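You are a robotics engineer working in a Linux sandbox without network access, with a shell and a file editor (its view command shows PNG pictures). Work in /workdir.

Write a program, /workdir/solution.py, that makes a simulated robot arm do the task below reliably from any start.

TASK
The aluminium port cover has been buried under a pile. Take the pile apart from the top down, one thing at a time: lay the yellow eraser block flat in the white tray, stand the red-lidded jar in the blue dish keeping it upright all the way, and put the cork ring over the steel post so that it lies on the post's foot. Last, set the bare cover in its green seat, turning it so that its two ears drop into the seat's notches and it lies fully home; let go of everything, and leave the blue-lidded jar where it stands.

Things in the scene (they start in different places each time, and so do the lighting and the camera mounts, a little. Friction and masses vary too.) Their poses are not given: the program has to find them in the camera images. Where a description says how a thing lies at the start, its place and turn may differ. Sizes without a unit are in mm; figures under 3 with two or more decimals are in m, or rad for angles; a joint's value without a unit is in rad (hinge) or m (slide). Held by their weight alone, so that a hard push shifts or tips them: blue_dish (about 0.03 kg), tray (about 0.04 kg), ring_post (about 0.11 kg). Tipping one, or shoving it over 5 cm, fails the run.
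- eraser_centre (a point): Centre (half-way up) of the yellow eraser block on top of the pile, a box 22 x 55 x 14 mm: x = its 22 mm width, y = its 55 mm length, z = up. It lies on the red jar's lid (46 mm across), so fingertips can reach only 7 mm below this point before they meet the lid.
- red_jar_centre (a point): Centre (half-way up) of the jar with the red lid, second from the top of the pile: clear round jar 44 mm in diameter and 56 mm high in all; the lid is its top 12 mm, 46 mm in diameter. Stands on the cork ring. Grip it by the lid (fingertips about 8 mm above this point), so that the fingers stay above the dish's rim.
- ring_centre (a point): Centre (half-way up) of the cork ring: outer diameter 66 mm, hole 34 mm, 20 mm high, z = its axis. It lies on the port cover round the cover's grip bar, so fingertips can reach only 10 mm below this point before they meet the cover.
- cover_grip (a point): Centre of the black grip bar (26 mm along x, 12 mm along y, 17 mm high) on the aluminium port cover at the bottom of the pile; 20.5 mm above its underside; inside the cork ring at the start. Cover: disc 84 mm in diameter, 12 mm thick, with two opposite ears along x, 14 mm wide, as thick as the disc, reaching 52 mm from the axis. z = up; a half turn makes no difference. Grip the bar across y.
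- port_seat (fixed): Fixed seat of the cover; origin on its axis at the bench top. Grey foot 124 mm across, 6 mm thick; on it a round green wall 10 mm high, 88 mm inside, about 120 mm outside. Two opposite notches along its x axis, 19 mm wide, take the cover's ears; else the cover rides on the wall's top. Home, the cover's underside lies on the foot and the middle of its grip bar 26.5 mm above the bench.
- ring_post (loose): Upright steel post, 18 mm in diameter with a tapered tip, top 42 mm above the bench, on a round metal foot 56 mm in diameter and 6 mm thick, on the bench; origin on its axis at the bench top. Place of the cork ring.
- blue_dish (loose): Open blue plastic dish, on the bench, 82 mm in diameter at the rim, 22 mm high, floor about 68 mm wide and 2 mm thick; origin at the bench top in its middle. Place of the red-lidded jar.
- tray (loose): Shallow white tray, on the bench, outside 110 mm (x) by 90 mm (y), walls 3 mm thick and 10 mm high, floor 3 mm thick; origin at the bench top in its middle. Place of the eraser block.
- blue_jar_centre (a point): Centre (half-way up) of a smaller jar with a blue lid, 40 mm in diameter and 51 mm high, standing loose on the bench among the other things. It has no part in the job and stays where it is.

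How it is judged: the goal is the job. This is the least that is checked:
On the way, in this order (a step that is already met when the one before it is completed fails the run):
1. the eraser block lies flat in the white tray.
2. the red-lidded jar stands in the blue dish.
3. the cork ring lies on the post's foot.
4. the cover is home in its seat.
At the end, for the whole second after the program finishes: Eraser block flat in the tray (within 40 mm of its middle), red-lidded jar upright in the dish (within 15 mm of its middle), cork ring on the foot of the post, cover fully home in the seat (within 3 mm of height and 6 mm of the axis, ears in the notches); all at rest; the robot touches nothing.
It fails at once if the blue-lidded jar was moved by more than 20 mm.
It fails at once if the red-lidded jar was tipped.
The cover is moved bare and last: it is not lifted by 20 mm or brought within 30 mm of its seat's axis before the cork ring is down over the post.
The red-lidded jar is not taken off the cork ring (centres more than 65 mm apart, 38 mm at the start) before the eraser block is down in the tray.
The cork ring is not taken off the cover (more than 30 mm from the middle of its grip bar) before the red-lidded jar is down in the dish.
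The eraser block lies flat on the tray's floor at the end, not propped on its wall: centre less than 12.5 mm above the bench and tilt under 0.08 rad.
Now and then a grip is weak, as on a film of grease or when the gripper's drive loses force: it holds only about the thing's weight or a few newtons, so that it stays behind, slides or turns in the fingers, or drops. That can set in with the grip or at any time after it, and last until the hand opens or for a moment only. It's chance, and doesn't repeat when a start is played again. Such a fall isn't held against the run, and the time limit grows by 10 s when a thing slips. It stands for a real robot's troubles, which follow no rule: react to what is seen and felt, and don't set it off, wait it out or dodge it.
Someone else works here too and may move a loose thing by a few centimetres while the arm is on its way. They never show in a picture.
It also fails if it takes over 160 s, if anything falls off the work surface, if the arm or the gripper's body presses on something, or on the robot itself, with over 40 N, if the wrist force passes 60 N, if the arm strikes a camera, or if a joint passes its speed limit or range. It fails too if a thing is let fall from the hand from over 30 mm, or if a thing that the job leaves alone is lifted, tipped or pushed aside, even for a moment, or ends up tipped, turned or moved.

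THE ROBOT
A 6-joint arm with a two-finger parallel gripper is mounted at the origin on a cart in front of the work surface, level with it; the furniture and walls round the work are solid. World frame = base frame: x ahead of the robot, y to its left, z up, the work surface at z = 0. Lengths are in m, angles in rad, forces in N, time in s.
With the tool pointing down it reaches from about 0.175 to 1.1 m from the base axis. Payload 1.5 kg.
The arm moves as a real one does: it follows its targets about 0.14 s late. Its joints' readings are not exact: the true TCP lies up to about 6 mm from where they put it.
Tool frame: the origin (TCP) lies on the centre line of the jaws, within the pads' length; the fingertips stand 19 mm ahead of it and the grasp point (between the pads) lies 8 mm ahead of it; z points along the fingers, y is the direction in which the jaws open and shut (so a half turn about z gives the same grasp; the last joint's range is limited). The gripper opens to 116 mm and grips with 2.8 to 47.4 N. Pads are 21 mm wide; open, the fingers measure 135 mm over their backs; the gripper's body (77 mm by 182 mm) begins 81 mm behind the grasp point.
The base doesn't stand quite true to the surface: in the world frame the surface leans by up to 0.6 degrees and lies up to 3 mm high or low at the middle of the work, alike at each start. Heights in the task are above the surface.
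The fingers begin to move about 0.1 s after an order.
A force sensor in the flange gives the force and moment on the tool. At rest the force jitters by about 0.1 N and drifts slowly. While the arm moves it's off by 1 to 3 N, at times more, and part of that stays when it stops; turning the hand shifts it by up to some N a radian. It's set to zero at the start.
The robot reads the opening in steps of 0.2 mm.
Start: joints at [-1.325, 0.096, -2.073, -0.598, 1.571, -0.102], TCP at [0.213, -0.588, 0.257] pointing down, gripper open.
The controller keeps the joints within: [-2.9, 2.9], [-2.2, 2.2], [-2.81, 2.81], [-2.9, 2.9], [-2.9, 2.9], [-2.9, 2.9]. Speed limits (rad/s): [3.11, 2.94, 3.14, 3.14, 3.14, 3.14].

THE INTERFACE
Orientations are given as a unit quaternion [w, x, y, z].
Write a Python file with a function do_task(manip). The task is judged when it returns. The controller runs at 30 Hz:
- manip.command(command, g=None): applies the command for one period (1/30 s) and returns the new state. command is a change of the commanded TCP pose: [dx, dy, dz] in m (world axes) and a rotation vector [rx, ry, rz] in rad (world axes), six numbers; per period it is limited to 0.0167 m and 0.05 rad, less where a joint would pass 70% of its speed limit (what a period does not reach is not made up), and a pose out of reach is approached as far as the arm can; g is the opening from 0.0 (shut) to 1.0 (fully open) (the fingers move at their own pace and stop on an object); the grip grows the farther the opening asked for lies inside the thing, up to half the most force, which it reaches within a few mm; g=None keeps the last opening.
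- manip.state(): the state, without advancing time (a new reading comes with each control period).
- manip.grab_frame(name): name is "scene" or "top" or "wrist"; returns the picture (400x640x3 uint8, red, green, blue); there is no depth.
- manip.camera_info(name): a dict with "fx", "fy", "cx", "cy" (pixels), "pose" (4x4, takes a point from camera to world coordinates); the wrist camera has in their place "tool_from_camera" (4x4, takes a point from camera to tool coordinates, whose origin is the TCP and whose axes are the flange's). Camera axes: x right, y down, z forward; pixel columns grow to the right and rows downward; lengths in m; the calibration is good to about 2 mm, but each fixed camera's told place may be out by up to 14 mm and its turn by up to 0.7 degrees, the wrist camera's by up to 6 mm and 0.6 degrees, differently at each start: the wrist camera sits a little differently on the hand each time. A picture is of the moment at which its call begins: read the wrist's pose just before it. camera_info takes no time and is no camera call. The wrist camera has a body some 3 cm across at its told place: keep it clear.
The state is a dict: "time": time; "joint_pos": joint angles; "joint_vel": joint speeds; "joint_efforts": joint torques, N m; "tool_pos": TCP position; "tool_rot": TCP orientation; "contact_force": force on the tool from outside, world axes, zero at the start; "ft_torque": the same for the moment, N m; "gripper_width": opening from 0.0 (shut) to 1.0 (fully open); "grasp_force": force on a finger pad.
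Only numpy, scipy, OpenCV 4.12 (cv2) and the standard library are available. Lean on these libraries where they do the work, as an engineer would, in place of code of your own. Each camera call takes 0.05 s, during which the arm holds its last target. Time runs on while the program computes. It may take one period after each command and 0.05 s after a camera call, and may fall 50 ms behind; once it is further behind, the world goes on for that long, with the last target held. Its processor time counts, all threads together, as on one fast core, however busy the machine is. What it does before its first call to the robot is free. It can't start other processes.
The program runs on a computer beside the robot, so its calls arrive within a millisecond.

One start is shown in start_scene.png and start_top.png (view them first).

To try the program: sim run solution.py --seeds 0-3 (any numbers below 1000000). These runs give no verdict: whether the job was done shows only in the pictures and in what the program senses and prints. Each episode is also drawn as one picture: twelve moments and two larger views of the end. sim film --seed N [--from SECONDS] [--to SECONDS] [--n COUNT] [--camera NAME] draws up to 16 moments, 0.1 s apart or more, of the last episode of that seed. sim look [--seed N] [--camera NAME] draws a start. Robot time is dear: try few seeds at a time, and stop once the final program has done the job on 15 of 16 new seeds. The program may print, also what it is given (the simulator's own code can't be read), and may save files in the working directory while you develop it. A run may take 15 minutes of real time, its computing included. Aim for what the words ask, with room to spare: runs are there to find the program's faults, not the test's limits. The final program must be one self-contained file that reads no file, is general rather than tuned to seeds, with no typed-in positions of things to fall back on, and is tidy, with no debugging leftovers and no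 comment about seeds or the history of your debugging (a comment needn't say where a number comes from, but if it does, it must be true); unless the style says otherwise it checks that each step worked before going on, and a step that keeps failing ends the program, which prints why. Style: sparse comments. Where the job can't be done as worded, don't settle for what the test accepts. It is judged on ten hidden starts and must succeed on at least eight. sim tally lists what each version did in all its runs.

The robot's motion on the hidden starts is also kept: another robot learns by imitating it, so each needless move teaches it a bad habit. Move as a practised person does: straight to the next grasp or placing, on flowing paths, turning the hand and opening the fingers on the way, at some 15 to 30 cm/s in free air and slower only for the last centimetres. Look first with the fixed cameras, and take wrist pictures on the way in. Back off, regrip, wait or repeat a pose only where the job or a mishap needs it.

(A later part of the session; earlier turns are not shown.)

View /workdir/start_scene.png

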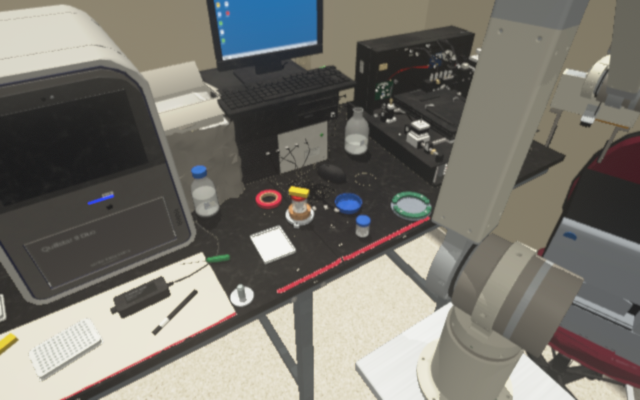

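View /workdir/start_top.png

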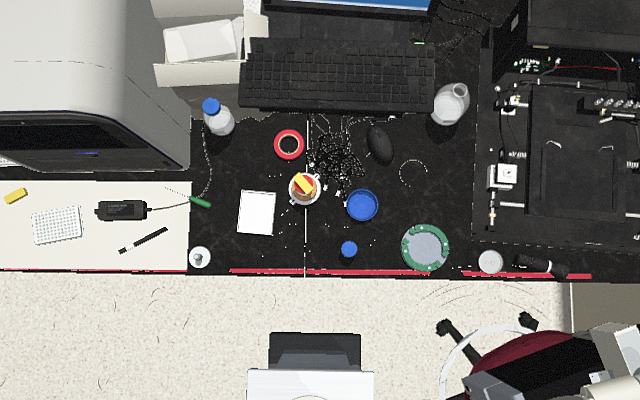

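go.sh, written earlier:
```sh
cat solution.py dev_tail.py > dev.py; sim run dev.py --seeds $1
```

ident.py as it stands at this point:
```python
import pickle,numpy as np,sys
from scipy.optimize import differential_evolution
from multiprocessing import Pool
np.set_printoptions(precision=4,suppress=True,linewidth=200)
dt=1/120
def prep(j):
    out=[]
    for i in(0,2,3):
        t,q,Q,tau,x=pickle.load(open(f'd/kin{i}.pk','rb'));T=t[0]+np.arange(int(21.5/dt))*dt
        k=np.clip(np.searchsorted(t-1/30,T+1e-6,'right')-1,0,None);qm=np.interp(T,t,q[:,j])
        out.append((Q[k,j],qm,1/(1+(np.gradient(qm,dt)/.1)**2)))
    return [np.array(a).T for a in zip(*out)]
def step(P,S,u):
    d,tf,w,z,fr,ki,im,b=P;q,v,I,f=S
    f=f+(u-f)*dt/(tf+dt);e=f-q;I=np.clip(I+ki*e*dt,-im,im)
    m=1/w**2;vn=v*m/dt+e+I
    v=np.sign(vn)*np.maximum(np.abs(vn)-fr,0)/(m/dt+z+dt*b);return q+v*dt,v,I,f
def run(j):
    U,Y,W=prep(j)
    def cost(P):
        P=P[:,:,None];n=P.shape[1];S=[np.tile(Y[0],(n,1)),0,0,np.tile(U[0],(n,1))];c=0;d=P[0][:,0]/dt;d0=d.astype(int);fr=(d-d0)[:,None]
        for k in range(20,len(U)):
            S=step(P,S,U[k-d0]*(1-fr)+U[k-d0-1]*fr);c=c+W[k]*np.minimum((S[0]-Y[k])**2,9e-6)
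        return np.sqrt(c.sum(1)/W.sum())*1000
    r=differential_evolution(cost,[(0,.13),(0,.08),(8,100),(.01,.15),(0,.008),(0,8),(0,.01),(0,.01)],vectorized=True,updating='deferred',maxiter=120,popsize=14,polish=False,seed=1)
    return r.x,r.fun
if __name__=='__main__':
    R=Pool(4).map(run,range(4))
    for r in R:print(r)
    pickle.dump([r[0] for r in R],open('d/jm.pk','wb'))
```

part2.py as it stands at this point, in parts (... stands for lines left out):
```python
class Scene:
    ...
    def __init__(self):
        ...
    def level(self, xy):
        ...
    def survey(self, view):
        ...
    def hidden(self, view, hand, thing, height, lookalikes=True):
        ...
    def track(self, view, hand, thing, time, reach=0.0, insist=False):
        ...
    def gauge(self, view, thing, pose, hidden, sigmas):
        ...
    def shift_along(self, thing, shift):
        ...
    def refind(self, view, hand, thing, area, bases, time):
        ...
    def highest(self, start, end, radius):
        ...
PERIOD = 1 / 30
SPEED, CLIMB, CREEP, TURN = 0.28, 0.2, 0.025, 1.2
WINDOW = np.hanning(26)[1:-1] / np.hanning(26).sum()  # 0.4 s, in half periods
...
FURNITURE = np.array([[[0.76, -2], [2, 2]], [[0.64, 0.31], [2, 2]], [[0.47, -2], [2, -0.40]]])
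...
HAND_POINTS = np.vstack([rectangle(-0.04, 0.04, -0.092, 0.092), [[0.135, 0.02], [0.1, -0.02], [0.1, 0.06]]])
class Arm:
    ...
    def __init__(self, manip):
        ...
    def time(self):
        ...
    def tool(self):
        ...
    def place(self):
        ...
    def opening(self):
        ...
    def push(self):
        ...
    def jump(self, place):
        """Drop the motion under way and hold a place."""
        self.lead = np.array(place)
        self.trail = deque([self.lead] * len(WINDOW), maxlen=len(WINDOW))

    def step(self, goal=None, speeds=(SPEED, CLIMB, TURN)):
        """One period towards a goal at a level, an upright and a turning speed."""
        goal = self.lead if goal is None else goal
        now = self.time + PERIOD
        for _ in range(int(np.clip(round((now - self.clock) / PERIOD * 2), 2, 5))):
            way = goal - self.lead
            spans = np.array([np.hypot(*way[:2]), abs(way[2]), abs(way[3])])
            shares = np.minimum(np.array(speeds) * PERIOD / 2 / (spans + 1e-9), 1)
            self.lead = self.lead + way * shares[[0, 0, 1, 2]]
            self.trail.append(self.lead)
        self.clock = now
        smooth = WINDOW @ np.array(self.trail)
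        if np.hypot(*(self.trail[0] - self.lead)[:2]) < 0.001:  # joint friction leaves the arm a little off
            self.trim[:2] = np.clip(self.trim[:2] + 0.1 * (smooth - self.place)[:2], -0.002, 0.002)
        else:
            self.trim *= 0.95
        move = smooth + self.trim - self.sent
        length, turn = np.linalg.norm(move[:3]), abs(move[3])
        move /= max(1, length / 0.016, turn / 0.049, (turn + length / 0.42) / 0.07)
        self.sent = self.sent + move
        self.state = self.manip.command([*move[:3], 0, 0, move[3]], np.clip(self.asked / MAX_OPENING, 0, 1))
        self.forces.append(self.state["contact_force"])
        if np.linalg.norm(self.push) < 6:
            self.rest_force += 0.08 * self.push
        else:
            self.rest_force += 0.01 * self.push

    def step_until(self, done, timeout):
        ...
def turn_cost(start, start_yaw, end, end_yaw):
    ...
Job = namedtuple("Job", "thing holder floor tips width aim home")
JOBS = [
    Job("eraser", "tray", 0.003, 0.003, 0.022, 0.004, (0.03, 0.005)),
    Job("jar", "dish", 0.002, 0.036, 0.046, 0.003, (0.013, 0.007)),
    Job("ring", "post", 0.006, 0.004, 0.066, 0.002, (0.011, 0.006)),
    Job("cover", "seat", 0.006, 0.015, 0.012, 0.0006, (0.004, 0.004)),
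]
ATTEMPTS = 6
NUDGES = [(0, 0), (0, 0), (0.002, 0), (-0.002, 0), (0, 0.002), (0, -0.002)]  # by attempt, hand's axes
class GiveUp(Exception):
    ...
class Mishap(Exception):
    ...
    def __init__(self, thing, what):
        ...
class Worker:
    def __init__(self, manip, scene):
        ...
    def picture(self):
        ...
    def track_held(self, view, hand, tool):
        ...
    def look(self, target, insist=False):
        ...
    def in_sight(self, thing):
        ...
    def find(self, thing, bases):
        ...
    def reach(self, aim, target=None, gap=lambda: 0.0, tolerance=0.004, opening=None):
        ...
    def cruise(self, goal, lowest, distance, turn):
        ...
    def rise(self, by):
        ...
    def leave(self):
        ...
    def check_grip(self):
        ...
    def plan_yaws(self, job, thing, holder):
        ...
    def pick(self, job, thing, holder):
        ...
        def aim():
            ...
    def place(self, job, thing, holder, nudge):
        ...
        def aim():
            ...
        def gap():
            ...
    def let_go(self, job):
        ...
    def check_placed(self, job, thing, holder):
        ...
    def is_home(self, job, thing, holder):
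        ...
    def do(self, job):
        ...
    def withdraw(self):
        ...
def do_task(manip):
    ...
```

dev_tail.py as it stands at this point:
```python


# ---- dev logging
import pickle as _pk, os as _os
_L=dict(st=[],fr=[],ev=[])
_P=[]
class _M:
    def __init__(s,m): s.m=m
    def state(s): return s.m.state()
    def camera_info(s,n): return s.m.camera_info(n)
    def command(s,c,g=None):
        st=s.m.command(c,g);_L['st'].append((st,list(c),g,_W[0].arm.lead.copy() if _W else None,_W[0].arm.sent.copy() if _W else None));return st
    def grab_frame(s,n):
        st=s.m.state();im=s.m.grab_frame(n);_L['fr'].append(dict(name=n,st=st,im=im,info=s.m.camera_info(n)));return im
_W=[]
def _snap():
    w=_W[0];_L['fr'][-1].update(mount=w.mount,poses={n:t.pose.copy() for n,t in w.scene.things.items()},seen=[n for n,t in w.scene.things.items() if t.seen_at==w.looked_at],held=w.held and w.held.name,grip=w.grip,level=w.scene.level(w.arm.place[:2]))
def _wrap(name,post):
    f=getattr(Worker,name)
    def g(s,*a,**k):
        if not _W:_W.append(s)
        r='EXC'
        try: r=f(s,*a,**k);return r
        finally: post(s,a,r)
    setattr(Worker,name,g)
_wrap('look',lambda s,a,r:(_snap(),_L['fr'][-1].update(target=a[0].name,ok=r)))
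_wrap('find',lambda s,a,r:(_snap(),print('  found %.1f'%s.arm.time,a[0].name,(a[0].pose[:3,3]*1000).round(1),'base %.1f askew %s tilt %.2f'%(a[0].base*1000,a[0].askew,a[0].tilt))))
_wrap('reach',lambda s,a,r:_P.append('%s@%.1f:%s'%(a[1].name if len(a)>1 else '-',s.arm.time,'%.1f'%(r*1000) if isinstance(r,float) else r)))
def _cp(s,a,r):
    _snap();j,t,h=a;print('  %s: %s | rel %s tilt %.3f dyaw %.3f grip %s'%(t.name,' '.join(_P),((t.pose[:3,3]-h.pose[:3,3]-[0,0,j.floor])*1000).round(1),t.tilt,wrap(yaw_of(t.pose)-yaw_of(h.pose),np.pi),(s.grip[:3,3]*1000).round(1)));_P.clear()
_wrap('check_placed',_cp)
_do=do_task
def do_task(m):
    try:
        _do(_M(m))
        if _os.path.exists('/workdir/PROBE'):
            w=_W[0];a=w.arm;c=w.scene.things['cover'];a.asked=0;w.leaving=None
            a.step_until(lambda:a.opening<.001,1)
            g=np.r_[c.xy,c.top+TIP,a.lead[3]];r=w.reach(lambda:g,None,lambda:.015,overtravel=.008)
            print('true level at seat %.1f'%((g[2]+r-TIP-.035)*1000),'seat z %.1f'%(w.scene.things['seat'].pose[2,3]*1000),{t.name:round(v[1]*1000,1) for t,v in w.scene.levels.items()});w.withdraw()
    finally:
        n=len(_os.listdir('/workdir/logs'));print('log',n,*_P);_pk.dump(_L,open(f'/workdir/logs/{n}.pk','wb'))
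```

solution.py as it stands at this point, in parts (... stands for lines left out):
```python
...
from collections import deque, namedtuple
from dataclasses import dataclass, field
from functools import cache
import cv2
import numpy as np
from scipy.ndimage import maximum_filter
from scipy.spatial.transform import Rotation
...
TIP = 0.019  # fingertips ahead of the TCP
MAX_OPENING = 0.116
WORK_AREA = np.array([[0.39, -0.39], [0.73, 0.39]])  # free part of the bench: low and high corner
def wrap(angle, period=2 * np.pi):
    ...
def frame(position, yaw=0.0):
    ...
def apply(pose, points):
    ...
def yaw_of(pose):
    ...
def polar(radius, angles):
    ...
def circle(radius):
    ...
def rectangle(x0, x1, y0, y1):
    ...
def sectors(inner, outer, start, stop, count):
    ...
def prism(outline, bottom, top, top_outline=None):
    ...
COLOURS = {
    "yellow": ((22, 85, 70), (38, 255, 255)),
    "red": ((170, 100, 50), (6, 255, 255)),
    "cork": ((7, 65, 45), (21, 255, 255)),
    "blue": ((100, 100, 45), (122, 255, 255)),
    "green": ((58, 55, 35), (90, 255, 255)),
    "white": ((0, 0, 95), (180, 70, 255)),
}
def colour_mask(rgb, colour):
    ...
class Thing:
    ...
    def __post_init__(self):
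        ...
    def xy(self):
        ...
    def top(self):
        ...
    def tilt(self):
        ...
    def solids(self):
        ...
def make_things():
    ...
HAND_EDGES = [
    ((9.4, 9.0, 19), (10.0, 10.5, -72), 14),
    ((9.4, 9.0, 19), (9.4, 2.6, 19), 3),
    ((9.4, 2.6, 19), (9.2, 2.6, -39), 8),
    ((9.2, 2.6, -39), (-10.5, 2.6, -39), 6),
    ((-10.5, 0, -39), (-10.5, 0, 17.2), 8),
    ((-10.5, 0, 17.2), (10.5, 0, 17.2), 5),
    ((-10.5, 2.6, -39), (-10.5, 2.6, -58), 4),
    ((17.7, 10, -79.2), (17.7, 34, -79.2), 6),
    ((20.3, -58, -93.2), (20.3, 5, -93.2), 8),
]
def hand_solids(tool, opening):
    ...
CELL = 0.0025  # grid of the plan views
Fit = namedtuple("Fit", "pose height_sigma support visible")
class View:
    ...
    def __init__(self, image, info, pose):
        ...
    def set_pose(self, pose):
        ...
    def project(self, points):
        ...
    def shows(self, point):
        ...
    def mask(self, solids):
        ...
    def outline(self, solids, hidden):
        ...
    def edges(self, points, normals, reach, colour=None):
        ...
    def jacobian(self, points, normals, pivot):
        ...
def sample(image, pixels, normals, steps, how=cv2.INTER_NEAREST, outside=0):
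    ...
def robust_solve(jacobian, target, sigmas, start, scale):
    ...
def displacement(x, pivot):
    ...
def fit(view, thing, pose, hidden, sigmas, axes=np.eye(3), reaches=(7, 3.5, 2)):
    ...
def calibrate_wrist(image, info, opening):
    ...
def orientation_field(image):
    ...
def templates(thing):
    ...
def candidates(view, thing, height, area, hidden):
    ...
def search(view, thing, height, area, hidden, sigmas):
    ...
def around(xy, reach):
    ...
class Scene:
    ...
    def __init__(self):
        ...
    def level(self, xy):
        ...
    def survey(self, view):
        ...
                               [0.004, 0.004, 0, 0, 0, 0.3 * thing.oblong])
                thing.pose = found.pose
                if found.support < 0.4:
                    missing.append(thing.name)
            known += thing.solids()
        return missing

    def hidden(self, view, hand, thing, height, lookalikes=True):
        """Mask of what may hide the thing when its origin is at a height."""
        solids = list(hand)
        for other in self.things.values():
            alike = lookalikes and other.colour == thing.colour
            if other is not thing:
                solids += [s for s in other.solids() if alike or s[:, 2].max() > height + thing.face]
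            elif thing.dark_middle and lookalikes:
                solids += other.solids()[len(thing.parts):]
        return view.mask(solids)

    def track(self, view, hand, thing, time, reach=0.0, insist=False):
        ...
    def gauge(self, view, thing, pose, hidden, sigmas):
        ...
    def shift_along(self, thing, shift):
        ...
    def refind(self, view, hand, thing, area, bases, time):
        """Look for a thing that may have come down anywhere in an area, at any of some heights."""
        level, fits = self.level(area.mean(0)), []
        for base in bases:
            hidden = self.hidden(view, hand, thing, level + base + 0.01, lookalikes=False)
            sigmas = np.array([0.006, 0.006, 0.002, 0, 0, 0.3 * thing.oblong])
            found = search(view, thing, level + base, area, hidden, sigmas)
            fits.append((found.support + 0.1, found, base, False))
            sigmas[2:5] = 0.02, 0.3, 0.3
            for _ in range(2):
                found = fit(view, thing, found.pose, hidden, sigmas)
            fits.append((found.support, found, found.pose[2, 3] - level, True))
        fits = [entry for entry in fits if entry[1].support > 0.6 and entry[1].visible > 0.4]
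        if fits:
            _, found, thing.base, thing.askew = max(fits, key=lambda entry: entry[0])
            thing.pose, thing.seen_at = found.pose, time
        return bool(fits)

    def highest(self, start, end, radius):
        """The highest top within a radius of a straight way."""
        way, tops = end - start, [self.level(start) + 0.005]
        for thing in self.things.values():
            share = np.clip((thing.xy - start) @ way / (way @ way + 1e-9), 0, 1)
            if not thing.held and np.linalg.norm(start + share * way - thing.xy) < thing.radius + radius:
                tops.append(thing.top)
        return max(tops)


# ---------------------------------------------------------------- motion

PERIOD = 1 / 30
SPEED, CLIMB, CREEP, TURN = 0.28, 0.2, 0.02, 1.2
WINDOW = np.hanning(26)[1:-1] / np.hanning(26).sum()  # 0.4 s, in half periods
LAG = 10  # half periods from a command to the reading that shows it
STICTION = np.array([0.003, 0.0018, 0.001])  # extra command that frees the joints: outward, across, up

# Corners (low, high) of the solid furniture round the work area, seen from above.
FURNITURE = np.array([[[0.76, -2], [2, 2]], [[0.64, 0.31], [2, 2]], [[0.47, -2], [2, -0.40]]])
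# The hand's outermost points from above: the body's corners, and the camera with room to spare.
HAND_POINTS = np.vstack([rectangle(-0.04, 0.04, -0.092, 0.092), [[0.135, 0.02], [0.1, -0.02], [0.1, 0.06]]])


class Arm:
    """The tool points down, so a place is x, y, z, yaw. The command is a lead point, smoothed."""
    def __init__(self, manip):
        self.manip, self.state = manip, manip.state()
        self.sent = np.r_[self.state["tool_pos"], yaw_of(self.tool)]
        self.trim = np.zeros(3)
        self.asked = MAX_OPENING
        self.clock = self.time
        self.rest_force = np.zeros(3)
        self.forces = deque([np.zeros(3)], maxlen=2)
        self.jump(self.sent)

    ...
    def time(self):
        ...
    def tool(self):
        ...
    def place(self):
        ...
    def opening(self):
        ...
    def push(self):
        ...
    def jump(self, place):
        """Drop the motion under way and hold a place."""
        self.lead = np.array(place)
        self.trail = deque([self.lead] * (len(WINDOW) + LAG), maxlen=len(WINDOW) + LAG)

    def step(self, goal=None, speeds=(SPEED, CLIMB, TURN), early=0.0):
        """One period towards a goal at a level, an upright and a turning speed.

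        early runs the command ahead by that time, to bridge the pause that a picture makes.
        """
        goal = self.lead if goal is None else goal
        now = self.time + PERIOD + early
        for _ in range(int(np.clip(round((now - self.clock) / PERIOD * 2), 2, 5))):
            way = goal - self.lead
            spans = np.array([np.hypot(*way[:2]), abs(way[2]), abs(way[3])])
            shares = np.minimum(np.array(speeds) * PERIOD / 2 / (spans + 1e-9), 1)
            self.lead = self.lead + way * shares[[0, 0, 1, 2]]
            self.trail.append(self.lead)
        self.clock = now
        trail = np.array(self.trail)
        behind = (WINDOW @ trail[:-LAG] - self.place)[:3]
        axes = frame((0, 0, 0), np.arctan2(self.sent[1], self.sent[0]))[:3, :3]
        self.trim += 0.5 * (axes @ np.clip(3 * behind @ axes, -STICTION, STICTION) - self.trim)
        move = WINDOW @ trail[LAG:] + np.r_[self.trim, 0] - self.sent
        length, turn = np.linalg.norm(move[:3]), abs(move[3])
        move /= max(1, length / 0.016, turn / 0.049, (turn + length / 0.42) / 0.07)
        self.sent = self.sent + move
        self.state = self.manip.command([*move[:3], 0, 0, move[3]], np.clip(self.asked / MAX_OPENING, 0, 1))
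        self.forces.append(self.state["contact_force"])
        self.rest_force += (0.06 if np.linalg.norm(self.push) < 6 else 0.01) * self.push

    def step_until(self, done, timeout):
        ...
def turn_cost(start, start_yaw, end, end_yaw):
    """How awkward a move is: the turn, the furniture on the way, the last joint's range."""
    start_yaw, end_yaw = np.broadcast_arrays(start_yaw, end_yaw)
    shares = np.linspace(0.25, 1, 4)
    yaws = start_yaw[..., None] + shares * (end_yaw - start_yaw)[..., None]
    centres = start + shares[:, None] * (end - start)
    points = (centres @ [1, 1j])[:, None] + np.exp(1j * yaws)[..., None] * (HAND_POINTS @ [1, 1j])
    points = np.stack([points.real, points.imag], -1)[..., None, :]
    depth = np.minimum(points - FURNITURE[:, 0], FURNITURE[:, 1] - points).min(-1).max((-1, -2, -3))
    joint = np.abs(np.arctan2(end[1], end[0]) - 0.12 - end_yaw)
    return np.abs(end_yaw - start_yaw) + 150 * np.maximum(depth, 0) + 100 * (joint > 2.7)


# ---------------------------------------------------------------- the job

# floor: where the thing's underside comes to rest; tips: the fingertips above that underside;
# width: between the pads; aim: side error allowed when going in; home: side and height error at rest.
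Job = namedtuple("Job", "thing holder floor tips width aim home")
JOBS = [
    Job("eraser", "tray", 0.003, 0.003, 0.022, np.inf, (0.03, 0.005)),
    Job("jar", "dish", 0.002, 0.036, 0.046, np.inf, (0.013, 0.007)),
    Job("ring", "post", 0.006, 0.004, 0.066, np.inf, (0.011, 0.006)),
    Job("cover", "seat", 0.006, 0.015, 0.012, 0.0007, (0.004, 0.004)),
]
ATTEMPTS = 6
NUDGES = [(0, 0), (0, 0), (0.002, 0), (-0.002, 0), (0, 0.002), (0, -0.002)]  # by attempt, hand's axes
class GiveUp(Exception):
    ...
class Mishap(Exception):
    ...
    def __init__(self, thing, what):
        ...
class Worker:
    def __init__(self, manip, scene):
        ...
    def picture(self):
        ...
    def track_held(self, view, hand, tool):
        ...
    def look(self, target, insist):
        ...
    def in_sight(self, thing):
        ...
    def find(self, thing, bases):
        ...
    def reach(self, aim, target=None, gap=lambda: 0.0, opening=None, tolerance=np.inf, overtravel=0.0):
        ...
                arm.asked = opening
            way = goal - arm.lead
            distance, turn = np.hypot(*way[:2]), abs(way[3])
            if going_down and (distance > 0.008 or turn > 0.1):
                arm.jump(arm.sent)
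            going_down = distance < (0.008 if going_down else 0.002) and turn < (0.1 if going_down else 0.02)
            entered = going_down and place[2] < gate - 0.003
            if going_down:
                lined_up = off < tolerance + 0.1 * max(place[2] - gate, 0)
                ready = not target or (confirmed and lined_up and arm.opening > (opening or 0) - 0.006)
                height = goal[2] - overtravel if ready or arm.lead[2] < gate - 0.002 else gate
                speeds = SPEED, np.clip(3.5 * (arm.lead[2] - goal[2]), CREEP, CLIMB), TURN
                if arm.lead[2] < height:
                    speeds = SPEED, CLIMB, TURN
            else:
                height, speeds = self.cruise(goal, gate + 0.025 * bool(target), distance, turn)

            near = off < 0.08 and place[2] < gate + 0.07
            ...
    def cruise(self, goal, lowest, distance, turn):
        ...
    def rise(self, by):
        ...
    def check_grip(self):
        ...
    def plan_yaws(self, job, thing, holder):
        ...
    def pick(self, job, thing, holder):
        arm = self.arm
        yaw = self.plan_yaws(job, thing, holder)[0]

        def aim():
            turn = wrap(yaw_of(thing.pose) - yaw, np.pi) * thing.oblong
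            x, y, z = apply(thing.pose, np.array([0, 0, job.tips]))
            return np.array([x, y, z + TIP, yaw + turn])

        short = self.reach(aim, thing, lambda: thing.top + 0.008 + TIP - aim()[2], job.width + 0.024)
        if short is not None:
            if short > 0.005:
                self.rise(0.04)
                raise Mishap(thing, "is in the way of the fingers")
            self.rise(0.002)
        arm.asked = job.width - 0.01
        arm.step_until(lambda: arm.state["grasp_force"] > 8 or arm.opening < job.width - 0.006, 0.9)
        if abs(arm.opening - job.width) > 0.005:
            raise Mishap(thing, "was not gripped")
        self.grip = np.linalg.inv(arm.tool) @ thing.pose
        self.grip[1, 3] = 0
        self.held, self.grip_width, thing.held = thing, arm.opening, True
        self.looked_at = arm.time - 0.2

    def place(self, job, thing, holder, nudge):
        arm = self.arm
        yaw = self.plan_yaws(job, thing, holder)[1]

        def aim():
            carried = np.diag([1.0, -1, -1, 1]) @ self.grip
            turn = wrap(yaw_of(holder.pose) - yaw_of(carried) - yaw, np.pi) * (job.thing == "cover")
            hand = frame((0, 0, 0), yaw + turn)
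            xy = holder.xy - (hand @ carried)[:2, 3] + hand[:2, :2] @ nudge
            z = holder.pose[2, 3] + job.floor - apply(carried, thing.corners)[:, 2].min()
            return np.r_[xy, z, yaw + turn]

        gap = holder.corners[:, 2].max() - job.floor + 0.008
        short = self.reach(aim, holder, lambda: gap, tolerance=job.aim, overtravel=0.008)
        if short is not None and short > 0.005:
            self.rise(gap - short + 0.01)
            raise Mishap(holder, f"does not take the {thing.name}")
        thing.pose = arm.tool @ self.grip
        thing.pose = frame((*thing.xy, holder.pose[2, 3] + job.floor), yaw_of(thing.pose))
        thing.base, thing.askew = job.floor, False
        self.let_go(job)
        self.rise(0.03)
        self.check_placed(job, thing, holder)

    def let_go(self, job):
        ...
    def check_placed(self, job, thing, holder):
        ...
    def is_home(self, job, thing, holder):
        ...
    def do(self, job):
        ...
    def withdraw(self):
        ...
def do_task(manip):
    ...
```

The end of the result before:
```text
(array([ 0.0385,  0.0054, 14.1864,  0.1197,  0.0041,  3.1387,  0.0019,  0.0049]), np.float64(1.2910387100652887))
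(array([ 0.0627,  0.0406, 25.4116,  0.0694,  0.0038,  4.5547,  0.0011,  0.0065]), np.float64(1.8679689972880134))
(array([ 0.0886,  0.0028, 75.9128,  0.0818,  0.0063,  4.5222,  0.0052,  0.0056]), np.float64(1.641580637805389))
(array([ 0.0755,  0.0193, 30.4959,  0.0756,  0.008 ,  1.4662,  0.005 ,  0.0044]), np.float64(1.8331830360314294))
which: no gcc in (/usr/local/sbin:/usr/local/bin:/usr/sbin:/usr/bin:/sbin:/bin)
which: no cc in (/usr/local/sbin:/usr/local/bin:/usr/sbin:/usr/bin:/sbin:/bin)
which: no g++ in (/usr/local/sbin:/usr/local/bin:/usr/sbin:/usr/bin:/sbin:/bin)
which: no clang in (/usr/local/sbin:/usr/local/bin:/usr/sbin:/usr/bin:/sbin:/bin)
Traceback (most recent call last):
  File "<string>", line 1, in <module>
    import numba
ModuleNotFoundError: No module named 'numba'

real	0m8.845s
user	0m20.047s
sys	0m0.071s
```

```bash
cd /workdir; cat > reg.py <<'E'
import pickle,numpy as np
from scipy.signal import lfilter
np.set_printoptions(precision=2,suppress=True,linewidth=200)
dt=1/600
for i in(0,2,3):
  t,q,Q,tau,x=pickle.load(open(f'd/kin{i}.pk','rb'));L=pickle.load(open(f'logs/{i}.pk','rb'));qd=np.array([s[0]['joint_vel'] for s in L['st'] if s[4] is not None])
  T=t[0]+np.arange(int(21.5/dt))*dt;m=(t<T[-1])&(t>1)
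  a=q[:,1];b=a-q[:,2]
  for j in(0,1,2):
    best=[]
    k=np.clip(np.searchsorted(t-1/30,T+1e-6,'right')-1,0,None);u0=Q[k,j];qm=np.interp(T,t,q[:,j])
    for d in np.arange(0,.13,.01):
     for tf in(.001,.015,.03,.05):
      for leak in (1e3,1,.3):
        u=np.interp(T-d,T,np.convolve(np.r_[[u0[0]]*19,u0],np.ones(20)/20,'valid'));al=dt/(tf+dt);u=lfilter([al],[1,al-1],u-u[0])+u[0];e=u-qm;I=lfilter([dt],[1,dt/leak-1],e);g=lambda y:np.interp(t,T,y)
        A=np.c_[g(e),g(I),qd[:,j],g(np.gradient(u,dt)),np.ones(len(t)),np.sin(a),np.sin(b),np.cos(b)][m];w=np.ones(m.sum())
        for _ in range(3):c=np.linalg.lstsq(A*w[:,None],tau[m,j]*w,rcond=None)[0];r=A@c-tau[m,j];w=1/np.sqrt(1+(r/1.5)**2)
        best.append((np.abs(r).mean(),d,tf,leak,c[:4]))
    print(i,j,*min(best,key=lambda b:b[0]),tau[m,j].std())
E
python3 reg.py; python3 kin.py 3 12 24
```

View /workdir/p.png

```text
0 0 3.56991955873873 0.01 0.015 1 [1757.33  132.26 -177.97   -5.69] 12.119735879041524
0 1 5.7356135947363995 0.01 0.001 1 [2098.43  249.86 -212.09  -26.13] 21.368522925770538
0 2 2.5560973238386393 0.01 0.05 1000.0 [ 942.57 1843.5   -78.98   16.06] 7.30557975468539
2 0 2.7893267572066063 0.02 0.05 1000.0 [1751.94  -43.22 -134.45   32.13] 10.750077551348864
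2 1 6.778975621135286 0.01 0.015 1000.0 [2169.46 -366.87 -197.9    -3.71] 21.82579289042696
2 2 2.2331177165823983 0.03 0.05 1000.0 [1206.66  596.37  -69.33    7.38] 7.994879798778738
3 0 3.330216959540292 0.02 0.05 1000.0 [1691.     47.32 -150.71   44.47] 11.934915544715913
3 1 6.476137417224256 0.03 0.05 1 [1687.03  977.89 -211.49  143.9 ] 21.67027455720809
3 2 1.9841241508841836 0.05 0.05 1000.0 [1315.3   -76.83  -55.98    2.74] 7.200964647729828
[-0.      0.4728  0.4937 -0.      0.1685  0.2223  0.287   0.0639] 6.133197399554868e-05 1.569648874791411 3.629659127117887e-05
```

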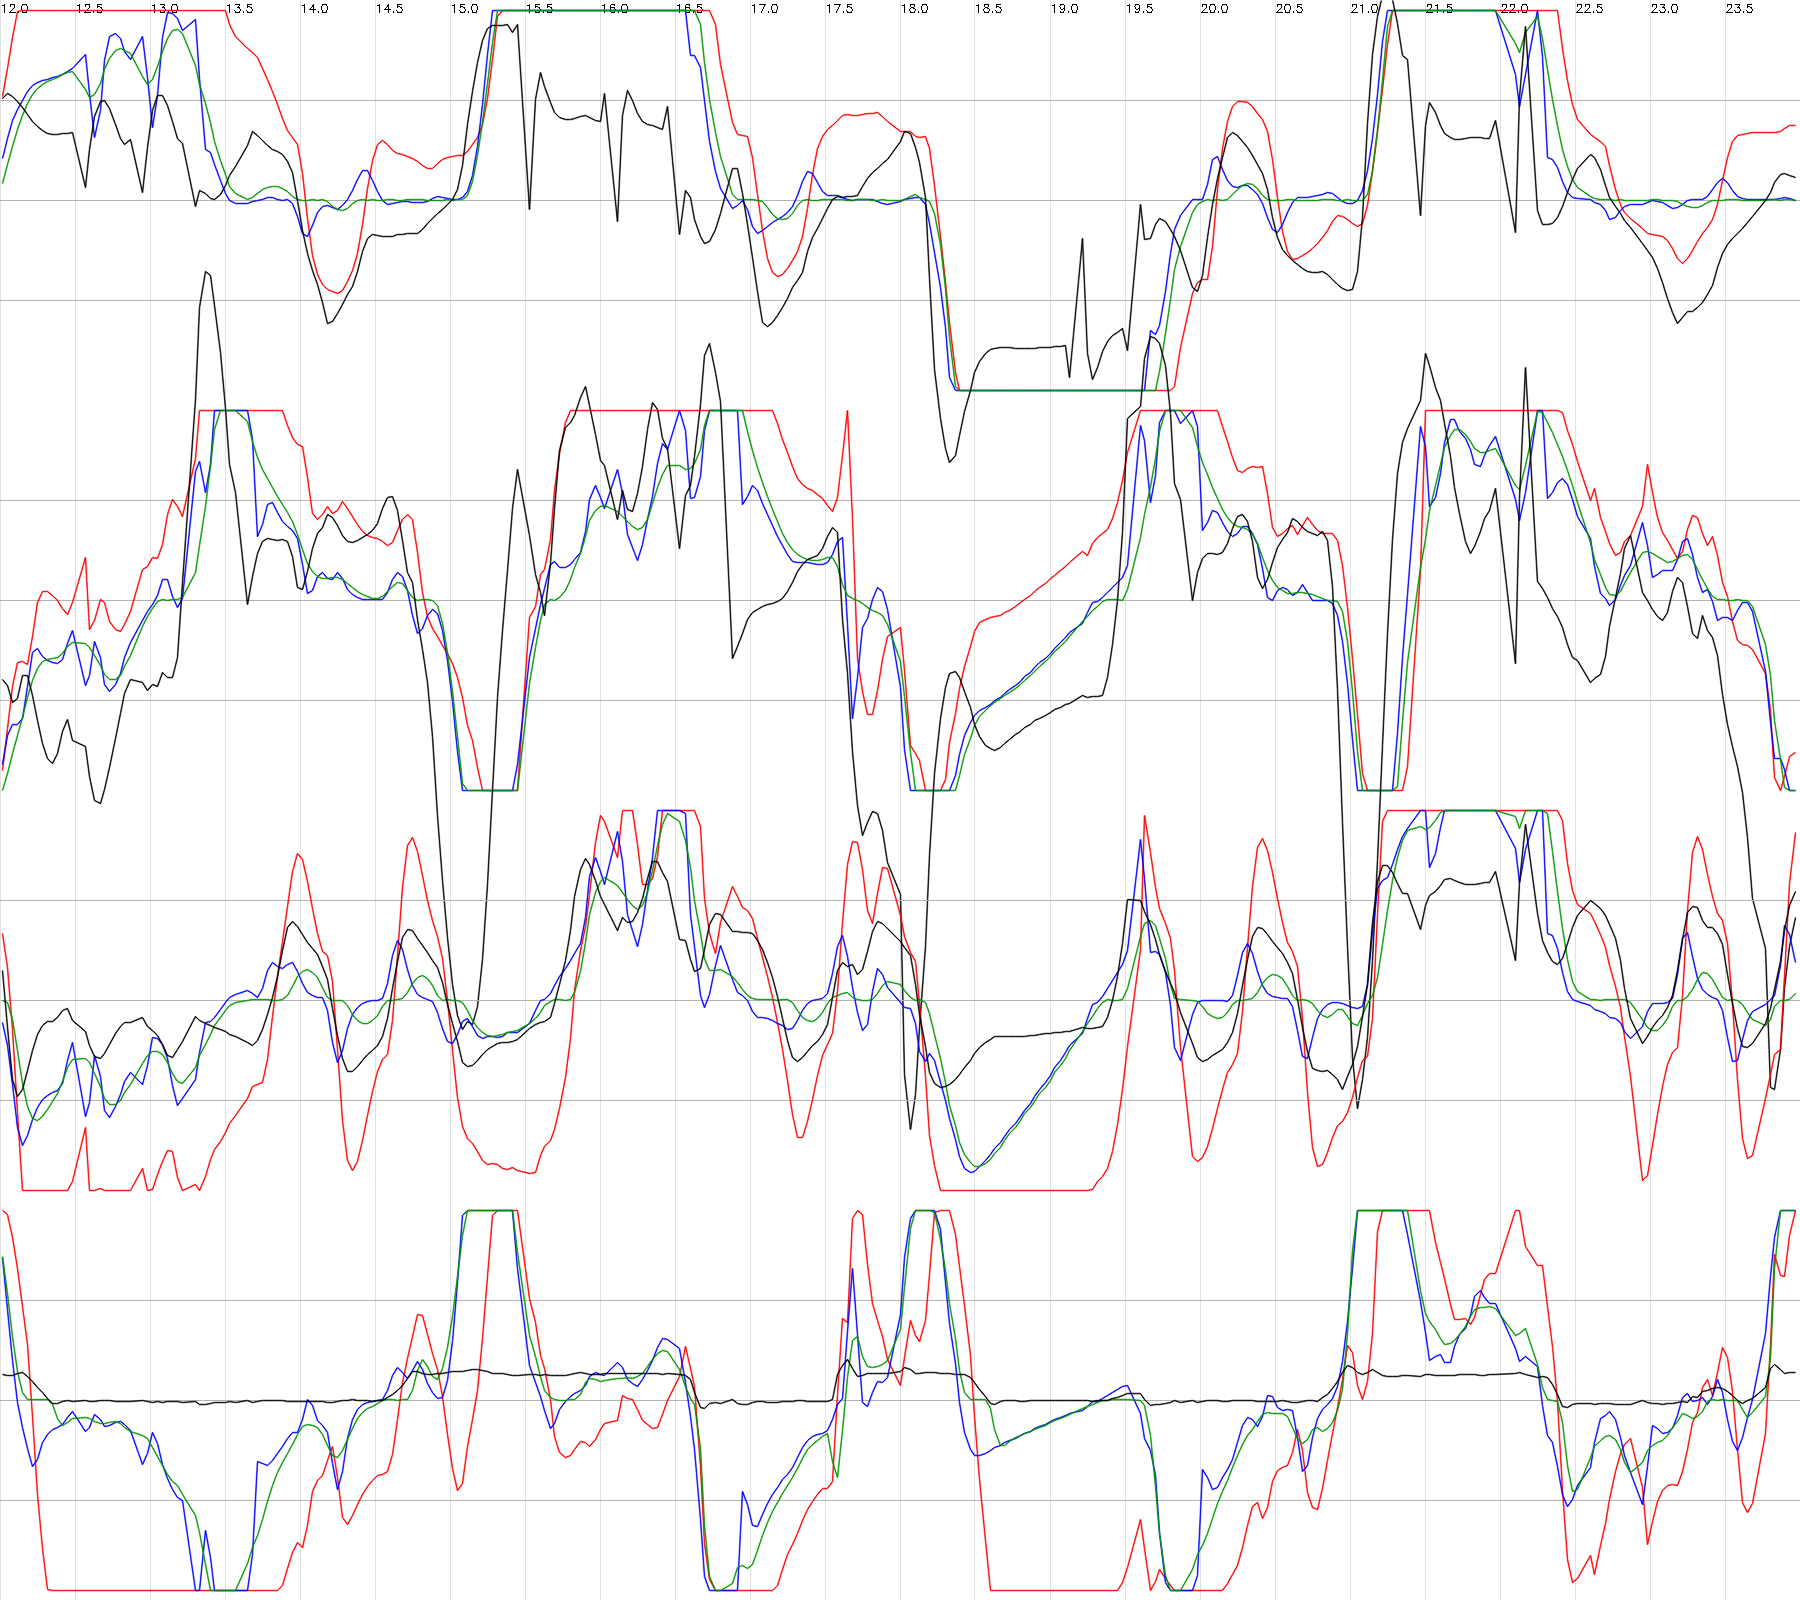

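```bash
cd /workdir; python3 - <<'E'
s=open('ident.py').read()
s=s.replace("d,tf,w,z,fr,ki,im,b=P;","d,tf,w,z,fr,ki,im,b,vg,lk,st,off,eg=P;").replace("f=f+(u-f)*dt/(tf+dt);e=f-q;I=np.clip(I+ki*e*dt,-im,im)","fv=(u-f)/(tf+dt);f=f+fv*dt;e=f-q+off;I=np.clip(I+(ki*e/(1+(v/vg)**4)/(1+(e/eg)**8)-lk*I*np.minimum(np.abs(v)/.1,1))*dt,-im,im)")
s=s.replace("np.abs(vn)-fr,0)","np.abs(vn)-fr*(1+st*np.exp(-np.abs(v)/.01)),0)").replace("(0,.01),(0,.01)]","(0,.01),(0,.01),(.005,.5),(0,10),(0,.6),(-.002,.002),(.003,.1)]").replace("maxiter=120","maxiter=400").replace("(0,.008),(0,8)","(0,.012),(0,8)")
open('ident.py','w').write(s)
E
time python3 ident.py
```

```text
(array([ 0.0822,  0.0329, 62.8801,  0.0453,  0.0035,  3.3882,  0.005 ,  0.0065,  0.3363,  0.9312,  0.0867, -0.0011,  0.0041]), np.float64(1.0022150067656417))
(array([ 0.0279,  0.0569, 15.8219,  0.0829,  0.0047,  2.9189,  0.0066,  0.0081,  0.231 ,  5.0493,  0.047 , -0.002 ,  0.0265]), np.float64(1.3757088311657941))
(array([ 0.0802,  0.0249, 35.0801,  0.0565,  0.0057,  4.1715,  0.0059,  0.0065,  0.043 ,  0.4944,  0.0187,  0.0001,  0.0112]), np.float64(1.5057772361836639))
(array([ 0.0637,  0.0076, 91.5188,  0.0993,  0.0052,  0.946 ,  0.0047,  0.0019,  0.4253,  2.3193,  0.0214,  0.0019,  0.0511]), np.float64(1.6041196967939584))

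real	1m1.311s
user	3m19.526s
sys	0m0.101s
```

```bash
cd /workdir; cat > fake.py <<'E'
import pickle,numpy as np
from ident import step,dt
from multiprocessing import Pool
import solution as S
from scipy.spatial.transform import Rotation
P=np.array(pickle.load(open('d/jm.pk','rb'))).T
L1,L2,A,B,H,Y=.4728,.4937,.1685,.2223,.287,.0639
def fk(q):
    a=q[1];b=a-q[2];c=b+q[3];r=L1*np.sin(a)+L2*np.sin(b)+A*np.sin(c)+B*np.cos(c);z=H+L1*np.cos(a)+L2*np.cos(b)+A*np.cos(c)-B*np.sin(c)
    return np.array([r*np.cos(q[0])-Y*np.sin(q[0]),r*np.sin(q[0])+Y*np.cos(q[0]),z])
def ik(p):
    r=np.sqrt(p[0]**2+p[1]**2-Y*Y);q0=np.arctan2(p[1],p[0])-np.arctan2(Y,r);r-=A;z=p[2]-H+B
    e=np.arccos((r*r+z*z-L1*L1-L2*L2)/(2*L1*L2));a=np.arctan2(r,z)-np.arctan2(L2*np.sin(e),L1+L2*np.cos(e));return np.array([q0,a,-e,np.pi/2-a-e])
class M:
    def __init__(s,p,P):s.c=np.array(p);q=ik(p);s.S=[q,0*q,0*q,q];s.U=[q]*30;s.t=0;s.P=P
    def state(s):return dict(time=s.t,tool_pos=fk(s.S[0]),tool_rot=[0,1,0,0],contact_force=np.zeros(3),gripper_width=1)
    def adv(s,n):
        for _ in range(n):
            s.U.append(ik(s.c));d=np.rint(s.P[0]/dt).astype(int);s.S=step(s.P,s.S,np.array([s.U[-1-d[j]][j] for j in range(4)]));s.t+=dt
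    def command(s,c,g):s.c=s.c+c[:3];s.adv(4);return s.state()
src=open('solution.py').read()
def trial(a):
    K,sat,al=a;g={};exec(src.replace('np.clip(3 * behind',f'np.clip({K} * behind').replace('self.trim += 0.5',f'self.trim += {al}'),g);g['STICTION']=np.array(sat)/1000
    rng=np.random.default_rng(0);E=[]
    for _ in range(40):
        p=rng.uniform([.44,-.3,.09],[.66,.3,.09]);goal=np.r_[rng.uniform([.44,-.3,.045],[.66,.3,.045]),0];PP=P.copy();PP[4]*=rng.uniform(.8,1.2,4);PP[11]*=rng.uniform(0,1);m=M(p,PP);arm=g['Arm'](m)
        while np.hypot(*(arm.lead-goal)[:2])>1e-4:arm.step(np.r_[goal[:2],.088,0])
        e=[]
        for k in range(60):
            arm.step(goal+[0,0,0,0],(.28,np.clip(3.5*(arm.lead[2]-goal[2]),.015,.2),1));e.append(np.r_[np.hypot(*(arm.place-goal)[:2]),arm.place[2]-goal[2]]*1000)
        E.append(e)
    E=np.array(E);i=[15,20,25,30,35,40,50,59]
    return f"{a} mean {E[:,i,0].mean(0).round(1)} p90 {np.percentile(E[:,i,0],90,axis=0).round(1)} z {E[:,i,1].mean(0).round(1)} zsd {E[:,-1,1].std():.1f}"
if __name__=='__main__':
  for r in Pool(4).map(trial,[(0,(3,1.8,1),.5),(3,(3,1.8,1),.5),(.5,(3,2,1),.5),(1,(3,2,1),.5),(1,(3,2,0),1),(1.5,(2,1.5,0),1),(3,(1,1,0),1),(2,(1.5,1,0),1)]):print(r)
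E
python3 fake.py
```

```text
(0, (3, 1.8, 1), 0.5) mean [3.4 1.8 1.  0.7 0.6 0.5 0.5 0.5] p90 [4.6 2.8 1.5 1.2 0.9 0.8 0.7 0.7] z [22.5 11.5  6.4  3.5  1.2  0.4  0.4  0.3] zsd 0.3
(3, (3, 1.8, 1), 0.5) mean [1.1 1.8 1.9 1.  2.  1.  1.2 1.2] p90 [1.9 3.2 2.9 1.6 2.6 2.1 1.7 1.8] z [22.4 10.8  6.3  4.   1.2  0.1 -0.5 -0.1] zsd 0.7
(0.5, (3, 2, 1), 0.5) mean [1.8 1.1 1.  1.  1.  0.7 0.5 0.4] p90 [2.8 1.5 1.8 1.9 1.9 1.5 1.  0.7] z [22.3 11.1  5.9  3.1  0.8  0.1  0.4  0.4] zsd 0.3
(1, (3, 2, 1), 0.5) mean [1.2 1.1 1.7 1.3 0.9 1.  0.7 0.5] p90 [2.  2.2 3.  2.  1.4 1.7 1.5 0.6] z [22.4 11.   5.7  3.6  1.5  0.4  0.2  0.1] zsd 0.3
(1, (3, 2, 0), 1) mean [1.1 1.2 1.6 1.  0.9 1.2 0.7 0.5] p90 [2.  2.5 2.3 1.9 1.4 1.8 1.4 0.8] z [22.4 11.2  5.9  3.6  1.9  1.1  0.4  0. ] zsd 0.4
(1.5, (2, 1.5, 0), 1) mean [1.4 1.2 1.7 1.1 0.9 1.3 0.7 0.7] p90 [2.3 2.7 2.8 2.2 1.3 1.9 1.3 1. ] z [22.4 11.1  5.7  3.8  2.   1.1  0.  -0.3] zsd 0.4
(3, (1, 1, 0), 1) mean [2.2 1.1 1.  1.3 1.3 0.9 0.6 0.8] p90 [3.2 1.8 2.3 2.3 1.8 1.5 0.9 1. ] z [22.4 11.4  5.8  3.   1.3  0.8  0.7  0.1] zsd 0.6
(2, (1.5, 1, 0), 1) mean [1.8 1.2 1.6 1.5 1.  0.8 0.9 0.6] p90 [2.8 2.4 2.9 2.2 2.  1.4 1.3 0.7] z [22.4 11.2  5.6  3.5  1.9  1.1  0.1 -0.1] zsd 0.5
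```

```bash
cd /workdir; python3 - <<'E'
s=open('solution.py').read()
def rep(a,b):
    global s
    assert s.count(a)==1,(s.count(a),a);s=s.replace(a,b)
def between(a,b,new):
    global s
    i=s.index(a);j=s.index(b,i);s=s[:i]+new+s[j:]
between("LAG = 10","\n# Corners (low","")
rep("0.28, 0.2, 0.02, 1.2","0.28, 0.2, 0.015, 1.2")
rep("deque([self.lead] * (len(WINDOW) + LAG), maxlen=len(WINDOW) + LAG)","deque([self.lead] * len(WINDOW), maxlen=len(WINDOW))")
rep("        self.trim = np.zeros(3)\n","        self.trim = np.zeros(4)  # slow correction of a lasting side error\n        self.moved_at = self.time\n")
between("        trail = np.array(self.trail)\n","        length, turn =",'''        smooth = WINDOW @ np.array(self.trail)
        if np.hypot(*(self.lead - smooth)[:2]) > 0.001:
            self.moved_at = now
        elif now - self.moved_at > 0.6:
            self.trim[:2] = np.clip(self.trim[:2] + 0.025 * (smooth - self.place)[:2], -0.0015, 0.0015)
        move = smooth + self.trim - self.sent
''')
between("        level, fits = self.level(area.mean(0)), []","    def highest(",'''        level, hidden = self.level(area.mean(0)), view.mask(hand)
        sigmas = np.array([0.006, 0.006, 0.002, 0, 0, 0.3 * thing.oblong])
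        fits = [(search(view, thing, level + base, area, hidden, sigmas), base) for base in bases]
        found, base = max(fits, key=lambda pair: pair[0].support * (pair[0].visible > 0.4))
        askew = False
        if found.support < 0.75:
            sigmas[2:5] = 0.01, 0.3, 0.3
            loose = fit(view, thing, found.pose, hidden, sigmas, reaches=(9, 7, 5, 3.5, 2))
            if loose.support > found.support + 0.15:
                found, base, askew = loose, loose.pose[2, 3] - level, True
        if found.support < 0.55 or found.visible < 0.4:
            return False
        thing.pose, thing.base, thing.askew, thing.seen_at = found.pose, base, askew, time
        return True

''')
rep("def hidden(self, view, hand, thing, height, lookalikes=True):","def hidden(self, view, hand, thing, height):")
rep("alike = lookalikes and other.colour","alike = other.colour");rep("elif thing.dark_middle and lookalikes:","elif thing.dark_middle:")
rep('''            if short > 0.005:
                self.rise(0.04)''','''            if arm.place[2] - TIP > thing.top - 0.007:
                self.rise(0.04)''')
rep('''        arm.step_until(lambda: arm.state["grasp_force"] > 8 or arm.opening < job.width - 0.006, 0.9)
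''','''        arm.step_until(lambda: arm.opening < job.width + (0.005 if arm.state["grasp_force"] > 8 else -0.006), 0.9)
''')
rep('''            if going_down:
                lined_up''','''            if self.held:  # a light grip lets the pads give when the thing touches
                light = going_down and overtravel and place[2] < gate + 0.008
                arm.asked = self.grip_width - (0.0006 if light else 0.01)
            if going_down:
                lined_up''')
rep("overtravel=0.008)","overtravel=0.004)")
rep("0.066, np.inf, (","0.066, 0.004, (");rep('0.006, 0.015, 0.012, 0.0007','0.006, 0.017, 0.012, 0.0008')
rep("np.clip(3.5 * (arm.lead[2] - goal[2]), CREEP, CLIMB), TURN","np.clip(3.2 * (arm.lead[2] - goal[2]), CREEP, CLIMB), TURN")
open('solution.py','w').write(s)
d=open('dev_tail.py').read()
d=d.replace("a[1].name if len(a)>1 else","a[1].name if len(a)>1 and a[1] else")
d=d.replace("if _os.path.exists('/workdir/PROBE'):","if _os.path.exists('/workdir/PROBE') and _W[0].scene.things['cover'].base>0:")
i=d.index("            g=np.r_[c.xy");j=d.index("            print('true level")
d=d[:i]+"""            g=np.r_[c.xy,c.top+TIP+.004,a.lead[3]]
            for _ in range(30):a.step(g,(.1,.08,1))
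            while a.push[2]<2 and a.lead[2]>g[2]-.015:a.step(g-[0,0,.02,0],(.1,.005,1))
            r=a.place[2]-g[2];a.jump(a.place+[0,0,.002,0])
"""+d[j:]
open('dev_tail.py','w').write(d)
E
sh go.sh 1,4,5
```

```text
seed 1: ran (30.17 s, 0.63 s of it while the program computed)
  peaks (forces smoothed over 0.04 s; joint_speed as a share of its limit): {'wrist_N': 12.09, 'joint_speed': 0.42}
  printed:
      eraser: eraser@4.0:None tray@6.5:-1.8 | rel [-2.7 -0.6 -2.6] tilt 0.011 dyaw -0.255 grip [ 2.7  0.2 24. ]
      jar: jar@9.1:None dish@11.4:None | rel [ 0.2  1.5 -3.5] tilt 0.031 dyaw 0.001 grip [-1.   0.3 57.2]
      ring: ring@14.7:None post@18.1:2.9 | rel [ 1.5 -0.3  1.7] tilt 0.019 dyaw -0.001 grip [ 0.6  0.1 23. ]
      cover: cover@21.2:None seat@24.5:None | rel [-0.6  0.9  0.5] tilt 0.007 dyaw -0.001 grip [-0.2  0.4 36.8]
    done
    true level at seat 4.1 seat z 2.9 {'eraser': np.float64(-2.0), 'tray': np.float64(3.0), 'dish': np.float64(5.3), 'seat': np.float64(3.0), 'jar': np.float64(0.5), 'cover': np.float64(3.8), 'ring': np.float64(3.8), 'post': np.float64(3.4), 'blue jar': np.float64(0.5)}
    log 4
seed 4: ran (28.52 s, 0.61 s of it while the program computed)
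  peaks (forces smoothed over 0.04 s; joint_speed as a share of its limit): {'wrist_N': 25.19, 'joint_speed': 0.58}
  printed:
      eraser: eraser@3.2:None tray@5.8:-0.8 | rel [ 0.2  0.3 -2.1] tilt 0.021 dyaw -0.527 grip [-1.   0.3 24. ]
      jar: jar@8.3:None dish@10.8:None | rel [ 1.  -0.3 -3.4] tilt 0.025 dyaw -0.000 grip [-0.6  0.4 57.6]
      ring: ring@13.1:None post@16.2:2.5 | rel [-0.4  0.1  1.8] tilt 0.020 dyaw -0.000 grip [ 0.6  0.2 23.7]
      cover: cover@18.9:None seat@23.1:-0.9 | rel [ 0.7  0.  -0.2] tilt 0.057 dyaw -0.009 grip [-0.7  0.6 37.3]
    done
    true level at seat 5.1 seat z 3.9 {'eraser': np.float64(-0.1), 'cover': np.float64(1.6), 'tray': np.float64(3.3), 'dish': np.float64(5.2), 'jar': np.float64(-0.3), 'ring': np.float64(-0.4), 'post': np.float64(-2.5), 'seat': np.float64(4.2)}
    log 6
seed 5: ran (30.94 s, 0.54 s of it while the program computed)
  peaks (forces smoothed over 0.04 s; joint_speed as a share of its limit): {'wrist_N': 31.22, 'joint_speed': 0.36}
  printed:
      eraser: eraser@4.0:None tray@6.5:-1.8 | rel [-0.  -0.3 -2.5] tilt 0.012 dyaw 0.908 grip [-0.1  0.1 23.6]
      jar: jar@9.1:None dish@12.4:None | rel [-0.3  1.4 -3. ] tilt 0.028 dyaw -0.000 grip [-1.1  0.3 57.5]
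      ring: ring@15.3:None post@18.1:3.2 | rel [-0.8 -0.6  1.3] tilt 0.030 dyaw -0.000 grip [ 0.7  0.1 23.1]
      cover: cover@21.1:None seat@25.4:-0.6 | rel [ 0.5  0.5 -0.2] tilt 0.062 dyaw 0.024 grip [-1.9  0.6 38.1]
    done
    true level at seat 5.3 seat z 4.2 {'eraser': np.float64(0.6), 'jar': np.float64(2.6), 'cover': np.float64(2.9), 'tray': np.float64(2.1), 'post': np.float64(-0.4), 'dish': np.float64(6.5), 'blue jar': np.float64(2.6), 'seat': np.float64(4.3), 'ring': np.float64(2.8)}
    log 5
seed 1 drawn, picture: /workdir/pics/film_10_1.png
seed 4 drawn, picture: /workdir/pics/film_10_4.png
seed 5 drawn, picture: /workdir/pics/film_10_5.png
3 run
```

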